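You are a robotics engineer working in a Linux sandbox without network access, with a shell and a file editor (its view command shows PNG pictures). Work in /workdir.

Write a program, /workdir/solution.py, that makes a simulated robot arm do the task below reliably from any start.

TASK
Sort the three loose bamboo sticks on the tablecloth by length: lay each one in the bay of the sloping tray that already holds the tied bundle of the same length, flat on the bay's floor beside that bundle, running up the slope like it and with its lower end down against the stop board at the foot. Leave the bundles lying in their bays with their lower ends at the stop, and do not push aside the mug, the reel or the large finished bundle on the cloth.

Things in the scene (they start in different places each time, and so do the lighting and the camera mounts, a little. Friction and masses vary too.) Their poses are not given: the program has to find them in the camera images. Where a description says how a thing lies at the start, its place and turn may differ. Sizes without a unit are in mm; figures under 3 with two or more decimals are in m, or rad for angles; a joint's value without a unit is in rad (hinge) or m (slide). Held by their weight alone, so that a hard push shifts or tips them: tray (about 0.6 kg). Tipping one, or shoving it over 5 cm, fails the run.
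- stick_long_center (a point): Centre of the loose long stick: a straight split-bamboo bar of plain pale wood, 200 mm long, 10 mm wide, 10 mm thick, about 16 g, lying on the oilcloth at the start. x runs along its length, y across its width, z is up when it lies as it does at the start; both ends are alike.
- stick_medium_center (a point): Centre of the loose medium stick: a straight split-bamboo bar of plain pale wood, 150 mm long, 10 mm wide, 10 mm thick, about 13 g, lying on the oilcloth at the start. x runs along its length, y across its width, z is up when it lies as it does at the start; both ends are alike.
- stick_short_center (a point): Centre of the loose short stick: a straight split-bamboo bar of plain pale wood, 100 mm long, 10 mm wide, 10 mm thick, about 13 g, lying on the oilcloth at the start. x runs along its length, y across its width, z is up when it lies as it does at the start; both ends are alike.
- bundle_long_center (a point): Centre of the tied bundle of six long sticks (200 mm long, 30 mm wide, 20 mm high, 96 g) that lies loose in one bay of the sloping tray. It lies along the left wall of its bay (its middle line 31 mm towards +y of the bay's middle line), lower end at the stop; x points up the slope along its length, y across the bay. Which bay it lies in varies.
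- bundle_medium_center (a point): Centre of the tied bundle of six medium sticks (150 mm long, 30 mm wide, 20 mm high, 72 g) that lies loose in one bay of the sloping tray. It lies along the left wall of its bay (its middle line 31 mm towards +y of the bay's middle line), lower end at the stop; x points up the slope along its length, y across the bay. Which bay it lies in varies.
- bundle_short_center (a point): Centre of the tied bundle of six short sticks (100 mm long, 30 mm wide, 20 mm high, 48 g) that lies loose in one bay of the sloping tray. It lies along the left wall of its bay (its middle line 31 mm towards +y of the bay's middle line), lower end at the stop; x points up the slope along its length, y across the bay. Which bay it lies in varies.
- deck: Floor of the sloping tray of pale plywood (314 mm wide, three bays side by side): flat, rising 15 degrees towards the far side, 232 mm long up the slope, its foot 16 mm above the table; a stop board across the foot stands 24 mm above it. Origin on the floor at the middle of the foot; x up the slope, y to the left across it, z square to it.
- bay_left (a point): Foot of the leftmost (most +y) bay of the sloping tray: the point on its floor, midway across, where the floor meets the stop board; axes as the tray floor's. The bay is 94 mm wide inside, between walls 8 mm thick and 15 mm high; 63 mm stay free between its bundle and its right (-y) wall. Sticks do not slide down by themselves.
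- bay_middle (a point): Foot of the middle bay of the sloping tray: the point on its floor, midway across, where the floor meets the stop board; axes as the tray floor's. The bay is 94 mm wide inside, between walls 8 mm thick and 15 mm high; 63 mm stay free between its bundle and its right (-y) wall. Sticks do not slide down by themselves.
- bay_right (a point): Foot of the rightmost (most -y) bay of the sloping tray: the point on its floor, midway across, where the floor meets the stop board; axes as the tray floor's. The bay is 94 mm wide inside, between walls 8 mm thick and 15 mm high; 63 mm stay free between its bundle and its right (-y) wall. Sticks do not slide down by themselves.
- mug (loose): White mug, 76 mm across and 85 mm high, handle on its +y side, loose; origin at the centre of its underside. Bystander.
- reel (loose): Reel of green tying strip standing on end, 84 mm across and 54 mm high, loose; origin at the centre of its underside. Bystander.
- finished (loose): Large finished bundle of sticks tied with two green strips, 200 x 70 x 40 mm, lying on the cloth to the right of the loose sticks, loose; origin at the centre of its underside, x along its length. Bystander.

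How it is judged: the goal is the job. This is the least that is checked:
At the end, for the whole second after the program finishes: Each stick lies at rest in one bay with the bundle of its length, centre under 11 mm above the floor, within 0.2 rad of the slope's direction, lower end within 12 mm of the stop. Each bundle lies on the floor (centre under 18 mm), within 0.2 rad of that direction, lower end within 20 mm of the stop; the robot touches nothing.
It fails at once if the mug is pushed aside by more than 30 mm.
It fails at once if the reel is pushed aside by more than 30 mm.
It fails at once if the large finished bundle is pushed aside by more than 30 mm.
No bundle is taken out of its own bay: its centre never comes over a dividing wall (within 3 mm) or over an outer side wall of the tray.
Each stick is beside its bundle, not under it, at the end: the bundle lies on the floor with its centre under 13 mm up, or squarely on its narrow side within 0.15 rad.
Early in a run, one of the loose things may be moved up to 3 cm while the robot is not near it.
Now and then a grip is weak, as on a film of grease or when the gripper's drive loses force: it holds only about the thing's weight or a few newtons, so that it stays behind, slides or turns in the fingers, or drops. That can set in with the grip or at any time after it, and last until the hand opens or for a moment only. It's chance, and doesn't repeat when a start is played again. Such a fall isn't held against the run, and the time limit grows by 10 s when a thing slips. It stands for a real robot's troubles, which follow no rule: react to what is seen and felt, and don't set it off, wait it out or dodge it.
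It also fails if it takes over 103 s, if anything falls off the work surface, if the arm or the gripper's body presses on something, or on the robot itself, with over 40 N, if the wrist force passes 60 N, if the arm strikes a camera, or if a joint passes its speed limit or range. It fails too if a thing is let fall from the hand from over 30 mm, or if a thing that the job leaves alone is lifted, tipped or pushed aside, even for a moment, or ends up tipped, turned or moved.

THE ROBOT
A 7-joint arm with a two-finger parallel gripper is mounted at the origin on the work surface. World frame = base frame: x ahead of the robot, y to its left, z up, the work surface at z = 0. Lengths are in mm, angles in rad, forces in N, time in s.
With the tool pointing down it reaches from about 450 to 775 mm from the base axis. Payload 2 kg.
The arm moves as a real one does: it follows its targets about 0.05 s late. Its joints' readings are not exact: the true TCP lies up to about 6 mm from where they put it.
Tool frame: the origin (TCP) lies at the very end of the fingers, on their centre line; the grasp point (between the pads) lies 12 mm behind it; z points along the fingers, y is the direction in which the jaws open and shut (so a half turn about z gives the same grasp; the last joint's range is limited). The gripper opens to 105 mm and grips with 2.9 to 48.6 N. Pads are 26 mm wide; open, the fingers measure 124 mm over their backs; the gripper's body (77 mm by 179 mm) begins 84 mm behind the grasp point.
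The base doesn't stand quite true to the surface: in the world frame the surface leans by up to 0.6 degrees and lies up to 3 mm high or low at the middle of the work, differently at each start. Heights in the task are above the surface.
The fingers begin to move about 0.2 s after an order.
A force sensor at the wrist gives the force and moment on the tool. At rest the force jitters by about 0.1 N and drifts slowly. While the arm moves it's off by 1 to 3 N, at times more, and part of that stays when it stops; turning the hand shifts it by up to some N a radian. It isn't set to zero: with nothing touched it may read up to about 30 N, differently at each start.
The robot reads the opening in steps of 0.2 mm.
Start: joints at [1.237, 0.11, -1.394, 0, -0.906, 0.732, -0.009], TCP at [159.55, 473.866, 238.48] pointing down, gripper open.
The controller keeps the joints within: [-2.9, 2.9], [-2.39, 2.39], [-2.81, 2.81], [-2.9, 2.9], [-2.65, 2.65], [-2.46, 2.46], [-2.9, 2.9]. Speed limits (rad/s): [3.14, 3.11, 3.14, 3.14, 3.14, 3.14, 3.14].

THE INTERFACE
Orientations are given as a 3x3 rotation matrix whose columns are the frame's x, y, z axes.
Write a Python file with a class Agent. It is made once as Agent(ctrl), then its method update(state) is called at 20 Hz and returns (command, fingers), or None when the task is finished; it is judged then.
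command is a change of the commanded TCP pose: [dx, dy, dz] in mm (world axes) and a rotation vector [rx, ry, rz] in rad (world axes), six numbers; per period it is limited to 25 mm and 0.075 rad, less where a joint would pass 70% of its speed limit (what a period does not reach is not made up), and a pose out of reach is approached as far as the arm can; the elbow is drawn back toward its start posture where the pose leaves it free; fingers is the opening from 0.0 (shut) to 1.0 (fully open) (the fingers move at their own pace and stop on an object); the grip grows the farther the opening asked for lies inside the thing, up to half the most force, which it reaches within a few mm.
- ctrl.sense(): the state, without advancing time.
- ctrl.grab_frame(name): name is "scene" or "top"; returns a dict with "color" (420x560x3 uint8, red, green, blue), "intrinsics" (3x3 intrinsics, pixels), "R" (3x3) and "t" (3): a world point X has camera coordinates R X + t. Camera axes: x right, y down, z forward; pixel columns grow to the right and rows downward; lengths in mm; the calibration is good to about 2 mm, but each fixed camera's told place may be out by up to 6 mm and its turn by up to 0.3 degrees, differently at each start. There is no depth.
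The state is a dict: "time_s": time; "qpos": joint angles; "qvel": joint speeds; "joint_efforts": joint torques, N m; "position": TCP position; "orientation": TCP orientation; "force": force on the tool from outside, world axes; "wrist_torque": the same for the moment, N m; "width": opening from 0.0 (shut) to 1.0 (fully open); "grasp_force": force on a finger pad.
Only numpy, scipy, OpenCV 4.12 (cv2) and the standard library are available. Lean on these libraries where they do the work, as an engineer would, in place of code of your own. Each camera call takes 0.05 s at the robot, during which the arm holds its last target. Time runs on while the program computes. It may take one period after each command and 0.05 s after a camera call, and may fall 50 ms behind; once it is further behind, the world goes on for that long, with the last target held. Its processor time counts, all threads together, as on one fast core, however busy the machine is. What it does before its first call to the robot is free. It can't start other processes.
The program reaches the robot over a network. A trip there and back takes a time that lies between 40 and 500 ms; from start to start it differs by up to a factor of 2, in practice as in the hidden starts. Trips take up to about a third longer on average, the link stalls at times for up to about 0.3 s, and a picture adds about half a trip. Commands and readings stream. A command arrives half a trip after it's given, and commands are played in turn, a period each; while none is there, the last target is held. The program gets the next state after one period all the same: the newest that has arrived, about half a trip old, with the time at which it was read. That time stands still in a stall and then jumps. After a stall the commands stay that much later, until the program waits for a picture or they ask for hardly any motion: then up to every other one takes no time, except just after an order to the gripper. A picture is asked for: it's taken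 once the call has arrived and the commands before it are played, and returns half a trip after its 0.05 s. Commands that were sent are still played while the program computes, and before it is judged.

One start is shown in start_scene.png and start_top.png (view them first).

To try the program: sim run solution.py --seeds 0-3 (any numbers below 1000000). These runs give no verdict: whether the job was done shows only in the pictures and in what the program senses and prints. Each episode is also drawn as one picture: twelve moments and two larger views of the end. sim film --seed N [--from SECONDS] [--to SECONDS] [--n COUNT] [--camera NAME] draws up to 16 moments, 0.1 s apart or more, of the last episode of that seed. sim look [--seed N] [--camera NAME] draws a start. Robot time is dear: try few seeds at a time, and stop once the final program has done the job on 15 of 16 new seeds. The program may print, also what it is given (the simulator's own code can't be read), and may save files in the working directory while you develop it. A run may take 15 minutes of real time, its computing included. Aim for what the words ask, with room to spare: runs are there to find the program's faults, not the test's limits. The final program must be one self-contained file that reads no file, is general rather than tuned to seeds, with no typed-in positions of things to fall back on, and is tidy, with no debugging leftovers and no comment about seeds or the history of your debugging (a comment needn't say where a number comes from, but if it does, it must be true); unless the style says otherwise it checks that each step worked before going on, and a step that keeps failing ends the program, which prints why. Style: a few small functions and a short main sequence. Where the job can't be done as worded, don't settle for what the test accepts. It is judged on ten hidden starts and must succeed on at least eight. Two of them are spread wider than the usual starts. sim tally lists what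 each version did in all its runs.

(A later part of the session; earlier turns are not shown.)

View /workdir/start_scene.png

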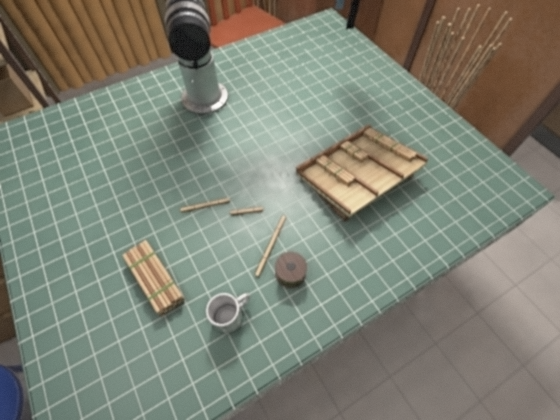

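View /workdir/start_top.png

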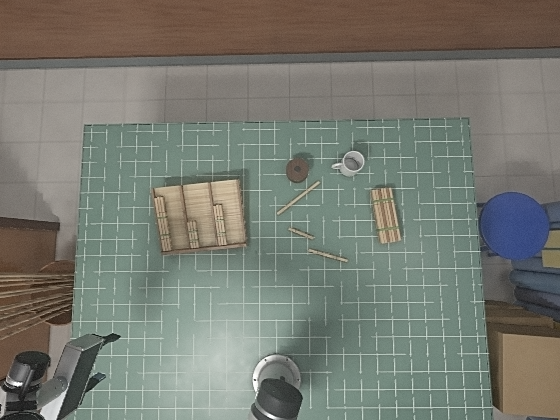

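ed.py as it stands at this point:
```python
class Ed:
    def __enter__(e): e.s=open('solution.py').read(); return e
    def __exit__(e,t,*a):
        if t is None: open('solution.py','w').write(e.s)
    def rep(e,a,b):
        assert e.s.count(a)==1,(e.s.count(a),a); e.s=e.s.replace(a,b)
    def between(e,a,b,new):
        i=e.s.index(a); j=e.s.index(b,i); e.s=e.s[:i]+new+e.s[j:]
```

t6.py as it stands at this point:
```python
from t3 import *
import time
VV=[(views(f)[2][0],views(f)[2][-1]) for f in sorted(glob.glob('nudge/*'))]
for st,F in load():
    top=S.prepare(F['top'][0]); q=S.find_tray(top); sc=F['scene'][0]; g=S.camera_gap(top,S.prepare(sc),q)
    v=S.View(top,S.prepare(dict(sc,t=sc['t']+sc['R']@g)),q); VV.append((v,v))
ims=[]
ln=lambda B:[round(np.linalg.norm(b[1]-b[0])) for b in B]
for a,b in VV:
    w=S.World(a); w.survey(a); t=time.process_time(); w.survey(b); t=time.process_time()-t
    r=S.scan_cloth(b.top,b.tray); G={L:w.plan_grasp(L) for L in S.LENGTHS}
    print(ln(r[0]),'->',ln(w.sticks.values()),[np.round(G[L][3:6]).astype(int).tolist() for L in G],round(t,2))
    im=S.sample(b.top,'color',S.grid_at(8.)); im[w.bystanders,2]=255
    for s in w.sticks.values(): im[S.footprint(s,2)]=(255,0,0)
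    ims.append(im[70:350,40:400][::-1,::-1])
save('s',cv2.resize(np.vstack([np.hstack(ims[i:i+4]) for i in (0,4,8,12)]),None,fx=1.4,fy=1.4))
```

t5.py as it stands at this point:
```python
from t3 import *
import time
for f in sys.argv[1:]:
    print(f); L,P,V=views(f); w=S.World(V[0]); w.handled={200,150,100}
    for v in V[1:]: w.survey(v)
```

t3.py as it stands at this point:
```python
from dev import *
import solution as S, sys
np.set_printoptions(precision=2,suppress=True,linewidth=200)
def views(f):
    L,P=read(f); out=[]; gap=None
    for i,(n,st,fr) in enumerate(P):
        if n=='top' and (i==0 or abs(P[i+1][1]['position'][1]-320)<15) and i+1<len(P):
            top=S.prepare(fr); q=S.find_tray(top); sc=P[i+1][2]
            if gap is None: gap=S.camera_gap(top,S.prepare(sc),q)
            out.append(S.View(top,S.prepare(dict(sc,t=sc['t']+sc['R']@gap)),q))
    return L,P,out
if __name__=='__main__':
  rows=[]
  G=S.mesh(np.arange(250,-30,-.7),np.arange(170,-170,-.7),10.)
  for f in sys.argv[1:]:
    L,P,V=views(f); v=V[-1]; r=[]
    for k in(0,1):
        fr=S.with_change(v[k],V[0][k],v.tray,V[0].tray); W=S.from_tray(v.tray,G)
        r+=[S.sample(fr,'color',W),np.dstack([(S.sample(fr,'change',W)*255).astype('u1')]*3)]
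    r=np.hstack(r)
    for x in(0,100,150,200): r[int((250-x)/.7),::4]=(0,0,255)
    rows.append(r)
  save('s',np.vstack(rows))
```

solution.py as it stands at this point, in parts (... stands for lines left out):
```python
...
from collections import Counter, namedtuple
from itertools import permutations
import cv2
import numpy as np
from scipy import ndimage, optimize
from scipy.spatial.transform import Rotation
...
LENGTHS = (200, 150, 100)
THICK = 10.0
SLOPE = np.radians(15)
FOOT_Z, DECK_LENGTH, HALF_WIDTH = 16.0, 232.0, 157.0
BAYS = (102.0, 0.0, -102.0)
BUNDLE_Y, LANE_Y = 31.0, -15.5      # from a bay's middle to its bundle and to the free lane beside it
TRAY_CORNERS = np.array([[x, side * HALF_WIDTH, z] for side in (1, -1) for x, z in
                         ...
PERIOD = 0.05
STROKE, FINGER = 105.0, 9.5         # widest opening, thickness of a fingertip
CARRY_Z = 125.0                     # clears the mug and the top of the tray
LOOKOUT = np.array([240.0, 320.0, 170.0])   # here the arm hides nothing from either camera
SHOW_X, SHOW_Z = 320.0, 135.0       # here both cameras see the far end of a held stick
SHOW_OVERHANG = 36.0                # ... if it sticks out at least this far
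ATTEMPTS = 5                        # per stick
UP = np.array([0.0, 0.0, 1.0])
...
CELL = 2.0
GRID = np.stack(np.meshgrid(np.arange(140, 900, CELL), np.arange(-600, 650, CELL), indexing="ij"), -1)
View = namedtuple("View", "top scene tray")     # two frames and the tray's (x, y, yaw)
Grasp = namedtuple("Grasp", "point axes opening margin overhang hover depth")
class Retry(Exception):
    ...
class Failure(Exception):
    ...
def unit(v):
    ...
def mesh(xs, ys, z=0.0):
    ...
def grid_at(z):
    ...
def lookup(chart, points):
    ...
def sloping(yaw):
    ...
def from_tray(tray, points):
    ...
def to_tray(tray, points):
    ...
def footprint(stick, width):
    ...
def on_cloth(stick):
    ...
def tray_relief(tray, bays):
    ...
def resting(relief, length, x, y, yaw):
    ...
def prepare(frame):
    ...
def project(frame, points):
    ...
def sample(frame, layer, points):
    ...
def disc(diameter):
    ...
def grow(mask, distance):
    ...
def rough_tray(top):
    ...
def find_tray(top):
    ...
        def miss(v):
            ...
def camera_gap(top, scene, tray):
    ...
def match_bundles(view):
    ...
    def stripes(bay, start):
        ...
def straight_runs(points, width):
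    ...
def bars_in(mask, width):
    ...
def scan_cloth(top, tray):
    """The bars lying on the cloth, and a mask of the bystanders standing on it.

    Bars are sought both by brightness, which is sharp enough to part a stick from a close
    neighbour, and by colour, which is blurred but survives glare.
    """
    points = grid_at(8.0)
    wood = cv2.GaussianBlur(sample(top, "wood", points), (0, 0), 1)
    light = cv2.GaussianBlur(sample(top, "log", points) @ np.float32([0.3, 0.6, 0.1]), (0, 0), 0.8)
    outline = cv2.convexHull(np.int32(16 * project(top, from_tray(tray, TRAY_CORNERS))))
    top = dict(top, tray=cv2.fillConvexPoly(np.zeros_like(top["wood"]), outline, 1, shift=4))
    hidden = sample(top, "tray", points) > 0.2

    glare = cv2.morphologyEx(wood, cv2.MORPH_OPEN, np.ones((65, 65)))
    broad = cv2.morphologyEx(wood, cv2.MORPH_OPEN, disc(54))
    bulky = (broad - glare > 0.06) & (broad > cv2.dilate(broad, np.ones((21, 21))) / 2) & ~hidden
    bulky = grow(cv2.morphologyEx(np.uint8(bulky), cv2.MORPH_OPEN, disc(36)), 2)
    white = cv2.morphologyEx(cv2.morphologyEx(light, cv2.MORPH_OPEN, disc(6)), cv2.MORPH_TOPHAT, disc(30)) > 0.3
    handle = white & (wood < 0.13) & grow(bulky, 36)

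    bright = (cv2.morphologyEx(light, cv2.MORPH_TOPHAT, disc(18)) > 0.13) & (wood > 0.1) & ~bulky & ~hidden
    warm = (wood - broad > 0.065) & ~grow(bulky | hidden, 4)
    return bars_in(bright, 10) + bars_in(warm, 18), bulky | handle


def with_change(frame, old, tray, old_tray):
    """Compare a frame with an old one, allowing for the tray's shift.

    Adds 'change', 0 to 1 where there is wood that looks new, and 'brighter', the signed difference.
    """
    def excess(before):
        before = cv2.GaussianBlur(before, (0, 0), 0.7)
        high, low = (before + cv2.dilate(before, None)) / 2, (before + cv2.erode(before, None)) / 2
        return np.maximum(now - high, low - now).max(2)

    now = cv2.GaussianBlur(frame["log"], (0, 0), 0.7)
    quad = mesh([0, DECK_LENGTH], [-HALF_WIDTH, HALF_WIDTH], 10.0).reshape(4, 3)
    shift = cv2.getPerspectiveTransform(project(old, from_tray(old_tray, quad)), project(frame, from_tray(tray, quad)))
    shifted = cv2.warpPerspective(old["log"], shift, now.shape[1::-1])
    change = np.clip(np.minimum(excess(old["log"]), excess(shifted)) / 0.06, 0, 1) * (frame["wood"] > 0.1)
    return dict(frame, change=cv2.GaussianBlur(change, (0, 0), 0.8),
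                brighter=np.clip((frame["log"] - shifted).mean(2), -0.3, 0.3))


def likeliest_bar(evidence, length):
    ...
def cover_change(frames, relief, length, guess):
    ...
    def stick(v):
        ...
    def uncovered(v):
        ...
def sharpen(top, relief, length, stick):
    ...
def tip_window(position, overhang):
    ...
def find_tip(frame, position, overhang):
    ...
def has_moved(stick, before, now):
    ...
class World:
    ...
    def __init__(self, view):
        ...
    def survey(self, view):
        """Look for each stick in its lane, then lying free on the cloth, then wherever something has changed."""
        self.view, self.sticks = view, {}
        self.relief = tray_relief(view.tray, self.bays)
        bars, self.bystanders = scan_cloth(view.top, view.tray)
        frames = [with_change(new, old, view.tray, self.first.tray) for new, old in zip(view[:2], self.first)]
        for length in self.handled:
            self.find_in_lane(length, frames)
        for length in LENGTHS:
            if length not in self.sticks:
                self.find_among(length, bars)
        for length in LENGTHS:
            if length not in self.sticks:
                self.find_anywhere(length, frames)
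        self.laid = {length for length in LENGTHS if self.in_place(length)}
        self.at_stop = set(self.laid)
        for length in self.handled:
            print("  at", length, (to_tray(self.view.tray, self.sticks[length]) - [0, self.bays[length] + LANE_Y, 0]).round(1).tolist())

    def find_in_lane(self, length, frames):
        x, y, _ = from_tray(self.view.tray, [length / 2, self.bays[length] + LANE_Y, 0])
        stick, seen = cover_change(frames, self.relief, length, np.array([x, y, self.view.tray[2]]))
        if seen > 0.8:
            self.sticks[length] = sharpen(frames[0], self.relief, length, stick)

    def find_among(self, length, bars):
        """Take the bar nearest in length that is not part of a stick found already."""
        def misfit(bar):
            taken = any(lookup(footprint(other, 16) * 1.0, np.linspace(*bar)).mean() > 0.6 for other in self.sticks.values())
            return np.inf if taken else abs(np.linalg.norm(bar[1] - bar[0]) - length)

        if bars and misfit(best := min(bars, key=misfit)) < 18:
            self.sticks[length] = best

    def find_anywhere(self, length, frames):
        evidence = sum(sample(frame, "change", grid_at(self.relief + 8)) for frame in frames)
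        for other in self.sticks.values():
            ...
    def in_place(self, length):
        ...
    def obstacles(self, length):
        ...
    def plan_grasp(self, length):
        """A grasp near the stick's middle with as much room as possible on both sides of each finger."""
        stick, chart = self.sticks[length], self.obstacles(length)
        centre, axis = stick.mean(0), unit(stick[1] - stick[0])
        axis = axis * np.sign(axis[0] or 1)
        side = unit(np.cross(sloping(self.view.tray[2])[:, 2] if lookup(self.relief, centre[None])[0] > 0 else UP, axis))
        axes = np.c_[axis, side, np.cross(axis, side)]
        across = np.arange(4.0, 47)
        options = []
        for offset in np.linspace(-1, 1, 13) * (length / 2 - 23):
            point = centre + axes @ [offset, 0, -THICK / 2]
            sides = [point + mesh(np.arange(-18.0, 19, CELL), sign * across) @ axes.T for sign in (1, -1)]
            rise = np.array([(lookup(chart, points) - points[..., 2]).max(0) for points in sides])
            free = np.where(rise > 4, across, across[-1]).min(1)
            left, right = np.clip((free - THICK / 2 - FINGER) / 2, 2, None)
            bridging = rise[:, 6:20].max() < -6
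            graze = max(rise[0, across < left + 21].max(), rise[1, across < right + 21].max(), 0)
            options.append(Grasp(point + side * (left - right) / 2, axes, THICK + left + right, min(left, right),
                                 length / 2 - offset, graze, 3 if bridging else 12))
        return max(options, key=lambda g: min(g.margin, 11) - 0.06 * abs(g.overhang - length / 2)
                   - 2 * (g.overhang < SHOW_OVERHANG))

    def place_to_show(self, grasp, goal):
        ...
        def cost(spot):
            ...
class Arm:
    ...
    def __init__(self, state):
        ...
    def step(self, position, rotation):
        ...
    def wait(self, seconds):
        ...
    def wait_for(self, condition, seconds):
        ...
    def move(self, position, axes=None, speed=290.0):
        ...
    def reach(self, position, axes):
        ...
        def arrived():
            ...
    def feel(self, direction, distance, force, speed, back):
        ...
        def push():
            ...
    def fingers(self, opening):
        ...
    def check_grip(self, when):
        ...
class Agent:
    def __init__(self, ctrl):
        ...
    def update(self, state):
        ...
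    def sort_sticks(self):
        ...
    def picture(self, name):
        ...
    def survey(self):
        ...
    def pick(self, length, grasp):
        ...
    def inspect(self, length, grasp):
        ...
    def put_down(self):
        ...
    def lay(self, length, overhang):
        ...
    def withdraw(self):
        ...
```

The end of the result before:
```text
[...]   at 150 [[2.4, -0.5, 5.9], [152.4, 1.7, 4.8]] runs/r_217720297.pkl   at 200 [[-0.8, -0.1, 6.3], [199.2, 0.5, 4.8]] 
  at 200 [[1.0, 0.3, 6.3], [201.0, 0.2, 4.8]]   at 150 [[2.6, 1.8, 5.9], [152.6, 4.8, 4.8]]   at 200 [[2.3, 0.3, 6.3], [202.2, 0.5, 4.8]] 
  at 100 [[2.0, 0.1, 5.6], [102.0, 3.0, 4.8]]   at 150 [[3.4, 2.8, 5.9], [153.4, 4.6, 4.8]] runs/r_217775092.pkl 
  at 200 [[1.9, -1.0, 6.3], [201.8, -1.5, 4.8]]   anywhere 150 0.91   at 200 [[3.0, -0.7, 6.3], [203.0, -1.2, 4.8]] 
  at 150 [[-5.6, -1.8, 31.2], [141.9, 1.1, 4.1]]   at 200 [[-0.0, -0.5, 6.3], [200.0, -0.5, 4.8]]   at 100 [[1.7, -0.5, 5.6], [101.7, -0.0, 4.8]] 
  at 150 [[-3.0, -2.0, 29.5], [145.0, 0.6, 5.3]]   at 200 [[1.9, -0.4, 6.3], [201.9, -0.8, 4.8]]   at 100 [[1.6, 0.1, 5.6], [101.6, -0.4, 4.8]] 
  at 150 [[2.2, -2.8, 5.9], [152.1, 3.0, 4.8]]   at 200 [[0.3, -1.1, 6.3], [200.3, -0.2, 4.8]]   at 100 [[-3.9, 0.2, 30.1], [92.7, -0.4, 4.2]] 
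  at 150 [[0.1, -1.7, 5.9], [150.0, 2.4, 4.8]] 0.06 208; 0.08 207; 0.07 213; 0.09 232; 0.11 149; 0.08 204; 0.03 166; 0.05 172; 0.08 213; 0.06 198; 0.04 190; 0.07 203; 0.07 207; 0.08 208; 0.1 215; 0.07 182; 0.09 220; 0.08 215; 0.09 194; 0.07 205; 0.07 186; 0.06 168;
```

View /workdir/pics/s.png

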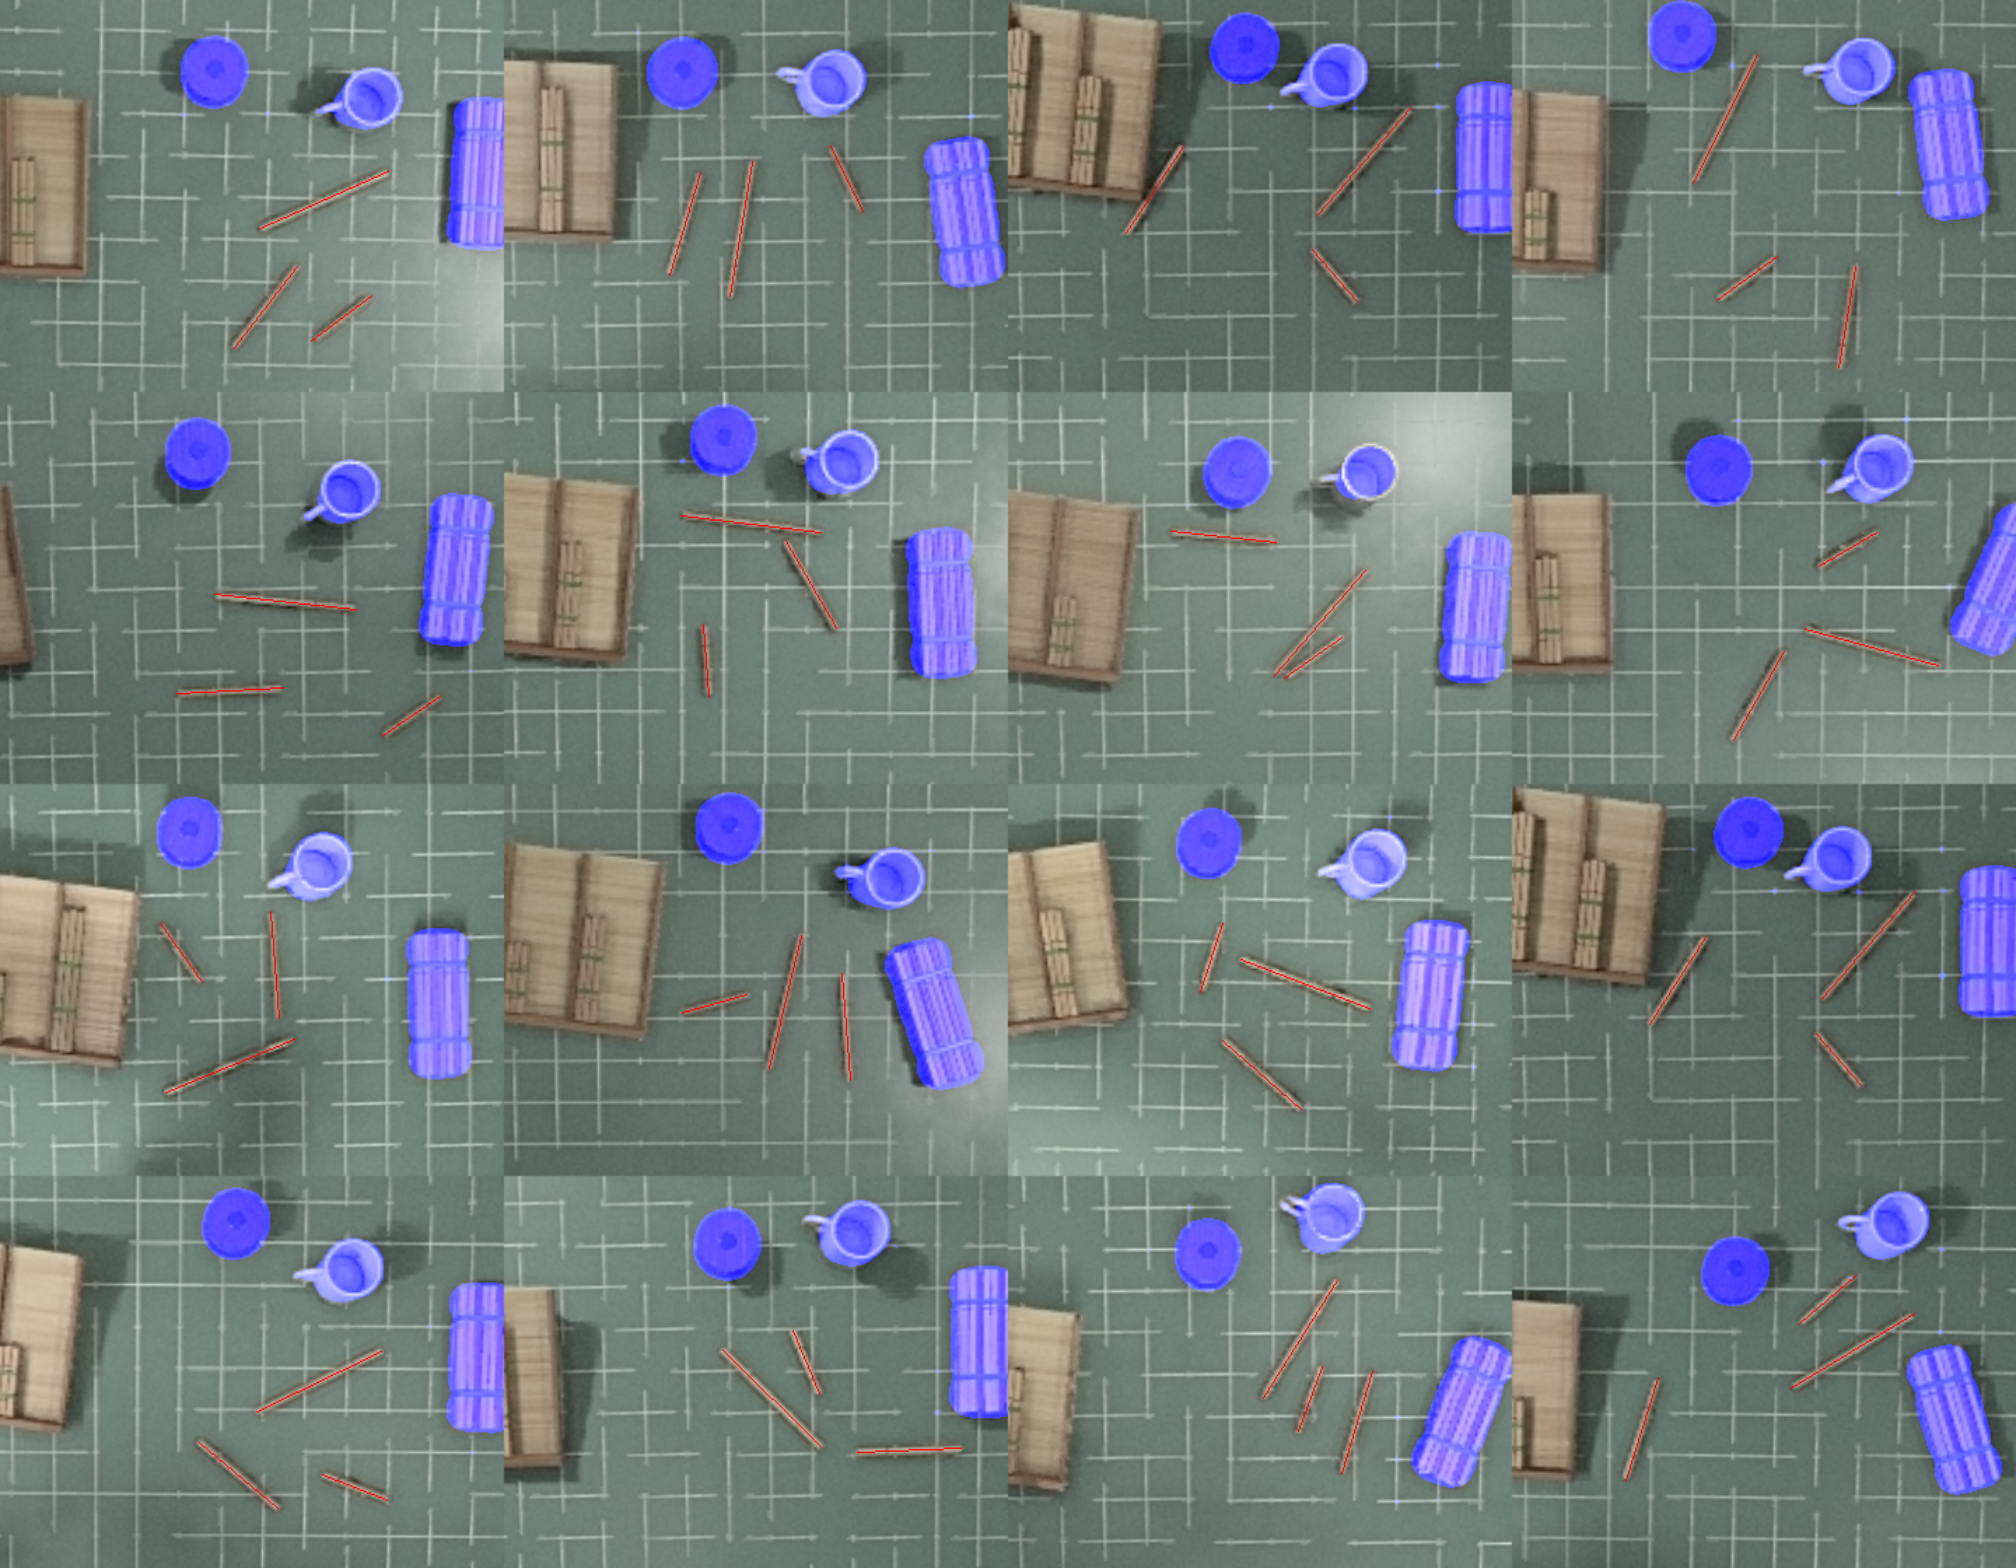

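```bash
cd /workdir; python3 - <<'E'
from ed import Ed
with Ed() as e:
    e.rep('''    hidden = sample(top, "tray", points) > 0.2
''','''    parked_arm = (GRID[..., 0] < LOOKOUT[0] + 30) & (GRID[..., 1] > LOOKOUT[1] - 130)
    hidden = (sample(top, "tray", points) > 0.2) | parked_arm
''')
    e.rep('''    handle = white & (wood < 0.13) & grow(bulky, 36)
''','''    with_handle = ndimage.binary_propagation(bulky, mask=bulky | (white & (wood < 0.13)))
''')
    e.rep('''    return bars_in(bright, 10) + bars_in(warm, 18), bulky | handle
''','''    return bars_in(bright, 10), bars_in(warm, 18), with_handle
''')
    e.rep('''    """The bars lying on the cloth, and a mask of the bystanders standing on it.

    Bars are sought both by brightness, which is sharp enough to part a stick from a close
    neighbour, and by colour, which is blurred but survives glare.''','''    """The bars on the cloth as told by brightness and as told by colour, and a mask of the bystanders.

    Brightness is sharp enough to part a stick from a close neighbour; colour is blurred but survives glare.''')
    e.rep('bars, self.bystanders =','bright, warm, self.bystanders =')
    e.rep('''        for length in LENGTHS:
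            if length not in self.sticks:
                self.find_among(length, bars)
''','''        for length in LENGTHS:
            for bars, tolerance in ((bright, 9), (warm, 15), (bright + warm, 24)):
                if length not in self.sticks:
                    self.find_among(length, bars, tolerance)
''')
    e.rep('length, bars):\n        """Take','length, bars, tolerance):\n        """Take')
    e.rep('key=misfit)) < 18','key=misfit)) < tolerance')
    e.rep('''    return dict(frame, change=cv2.GaussianBlur(change, (0, 0), 0.8),
                brighter=np.clip((frame["log"] - shifted).mean(2), -0.3, 0.3))''','''    edges = cv2.morphologyEx(shifted.mean(2), cv2.MORPH_GRADIENT, np.ones((3, 3)))      # these flicker
    brighter = np.clip((frame["log"] - shifted).mean(2), -0.3, 0.3) / (1 + (edges / 0.25) ** 2)
    return dict(frame, change=cv2.GaussianBlur(change, (0, 0), 0.8), brighter=brighter)''')
    e.rep('3 if bridging else 12','8 if bridging else 12')
E
python3 t6.py | cut -d'>' -f2 | cut -c1-17 | tr '\n' ' ';  python3 t5.py runs/* | grep -v ', -[0-9][0-9]*\.[0-9]\]'| awk '{printf "%s ", $0; if(NR%3==0) print ""}'
for s in $(seq 100 123); do sim look --seed $s --camera top >/dev/null; done
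python3 -c "
from t3 import *
ims=[cv2.imread('pics/look_%d.png'%s)[110:310,130:450,::-1] for s in range(100,124)]
G=S.grid_at(8.)[:200,305:]
V=[views(f)[2][-1].top for f in sorted(glob.glob('runs/*'))+glob.glob('nudge/*')[:1]]
A=[S.sample(v,'color',G)[::-1,::-1].copy() for v in V]
for a in A: a[-66:,:229,0]=200
save('s',np.vstack([np.hstack(ims[i:i+6]) for i in range(0,24,6)]+[np.hstack(A)]))"
```

View /workdir/pics/s.png

```text
 [196, 147, 105]   [195, 143, 95] [  [201, 149, 98] [  [194, 147, 95] [  [195, 146, 97] [  [194, 144, 94] [  [198, 151, 95] [  [196, 146, 95] [  [193, 146, 96] [  [197, 146, 96] [  [198, 149, 95] [  [201, 148, 98] [  [198, 146, 99] [  [197, 148, 98] [  [198, 145, 98] [  [194, 142, 94] [  [196, 146, 96] [  [200, 150, 99] [  [198, 146, 98] [  [195, 145, 97] [  [198, 147, 97] [  [200, 146, 97] [ runs/r_217364632.pkl   at 200 [[6.8, -0.4, 6.3], [206.8, 3.6, 4.8]]   at 200 [[7.1, -0.7, 6.3], [207.1, 3.7, 4.8]] 
  at 150 [[6.4, 1.0, 5.9], [156.3, 2.0, 4.8]]   at 200 [[4.9, -0.1, 6.3], [204.9, 2.7, 4.8]]   at 100 [[4.3, -0.1, 5.6], [104.3, 0.8, 4.8]] 
  at 150 [[5.2, 1.0, 5.9], [155.2, 1.8, 4.8]] runs/r_217382644.pkl   at 200 [[-0.4, 0.5, 6.3], [199.5, 1.1, 4.8]] 
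  at 200 [[-0.0, -0.9, 6.3], [200.0, -2.2, 4.8]]   at 200 [[-1.1, -0.7, 6.3], [198.9, -1.4, 4.8]] runs/r_217716843.pkl 
  at 200 [[2.1, -0.8, 6.3], [202.0, 2.8, 4.8]]   at 200 [[-0.1, -0.3, 6.3], [199.9, 2.3, 4.8]]   at 150 [[0.9, -0.9, 5.9], [150.9, 1.7, 4.8]] 
  at 200 [[0.3, -0.1, 6.3], [200.3, 3.2, 4.8]]   at 100 [[0.2, 1.7, 5.6], [100.2, 2.9, 4.8]]   at 150 [[1.4, -0.5, 5.9], [151.4, 1.7, 4.8]] 
runs/r_217720297.pkl   at 200 [[-0.8, -0.1, 6.3], [199.2, 0.5, 4.8]]   at 200 [[-1.0, 0.3, 6.3], [199.0, 0.2, 4.8]] 
  at 150 [[3.6, 1.8, 5.9], [153.6, 4.8, 4.8]]   at 200 [[-2.4, 1.4, 14.5], [197.4, -0.4, 5.5]]   at 100 [[-2.0, 0.0, 5.6], [98.0, 2.9, 4.8]] 
  at 150 [[-1.6, 2.7, 5.9], [148.4, 4.6, 4.8]] runs/r_217775092.pkl   at 200 [[-1.2, -1.0, 6.3], [198.8, -1.5, 4.8]] 
  anywhere 150 0.91   at 200 [[-0.0, -0.7, 6.3], [200.0, -1.2, 4.8]]   at 150 [[-4.6, -1.8, 31.2], [142.9, 1.1, 4.1]] 
  at 200 [[-0.0, -0.5, 6.3], [200.0, -0.5, 4.8]]   at 100 [[21.1, 13.1, 5.5], [121.0, 9.7, 4.8]]   at 150 [[-2.9, -0.8, 29.5], [145.1, -0.1, 5.3]] 
  at 200 [[0.9, -0.4, 6.3], [200.9, -0.8, 4.8]]   at 100 [[1.6, 0.1, 5.6], [101.6, -0.4, 4.8]]   at 150 [[1.2, -2.9, 5.9], [151.1, 3.0, 4.8]] 
  at 200 [[-0.6, 0.0, 6.3], [199.3, -1.1, 4.8]]   at 100 [[-4.0, -0.2, 30.1], [92.6, 1.2, 4.2]]   at 150 [[0.1, -1.7, 5.9], [150.0, 2.4, 4.8]] 
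[ WARN:0@0.552] global loadsave.cpp:275 findDecoder imread_('pics/look_100.png'): can't open/read file: check file path/integrity
Traceback (most recent call last):
  File "<string>", line 3, in <module>
    ims=[cv2.imread('pics/look_%d.png'%s)[110:310,130:450,::-1] for s in range(100,124)]
         ~~~~~~~~~~~~~~~~~~~~~~~~~~~~~~~~^^^^^^^^^^^^^^^^^^^^^^
TypeError: 'NoneType' object is not subscriptable
```

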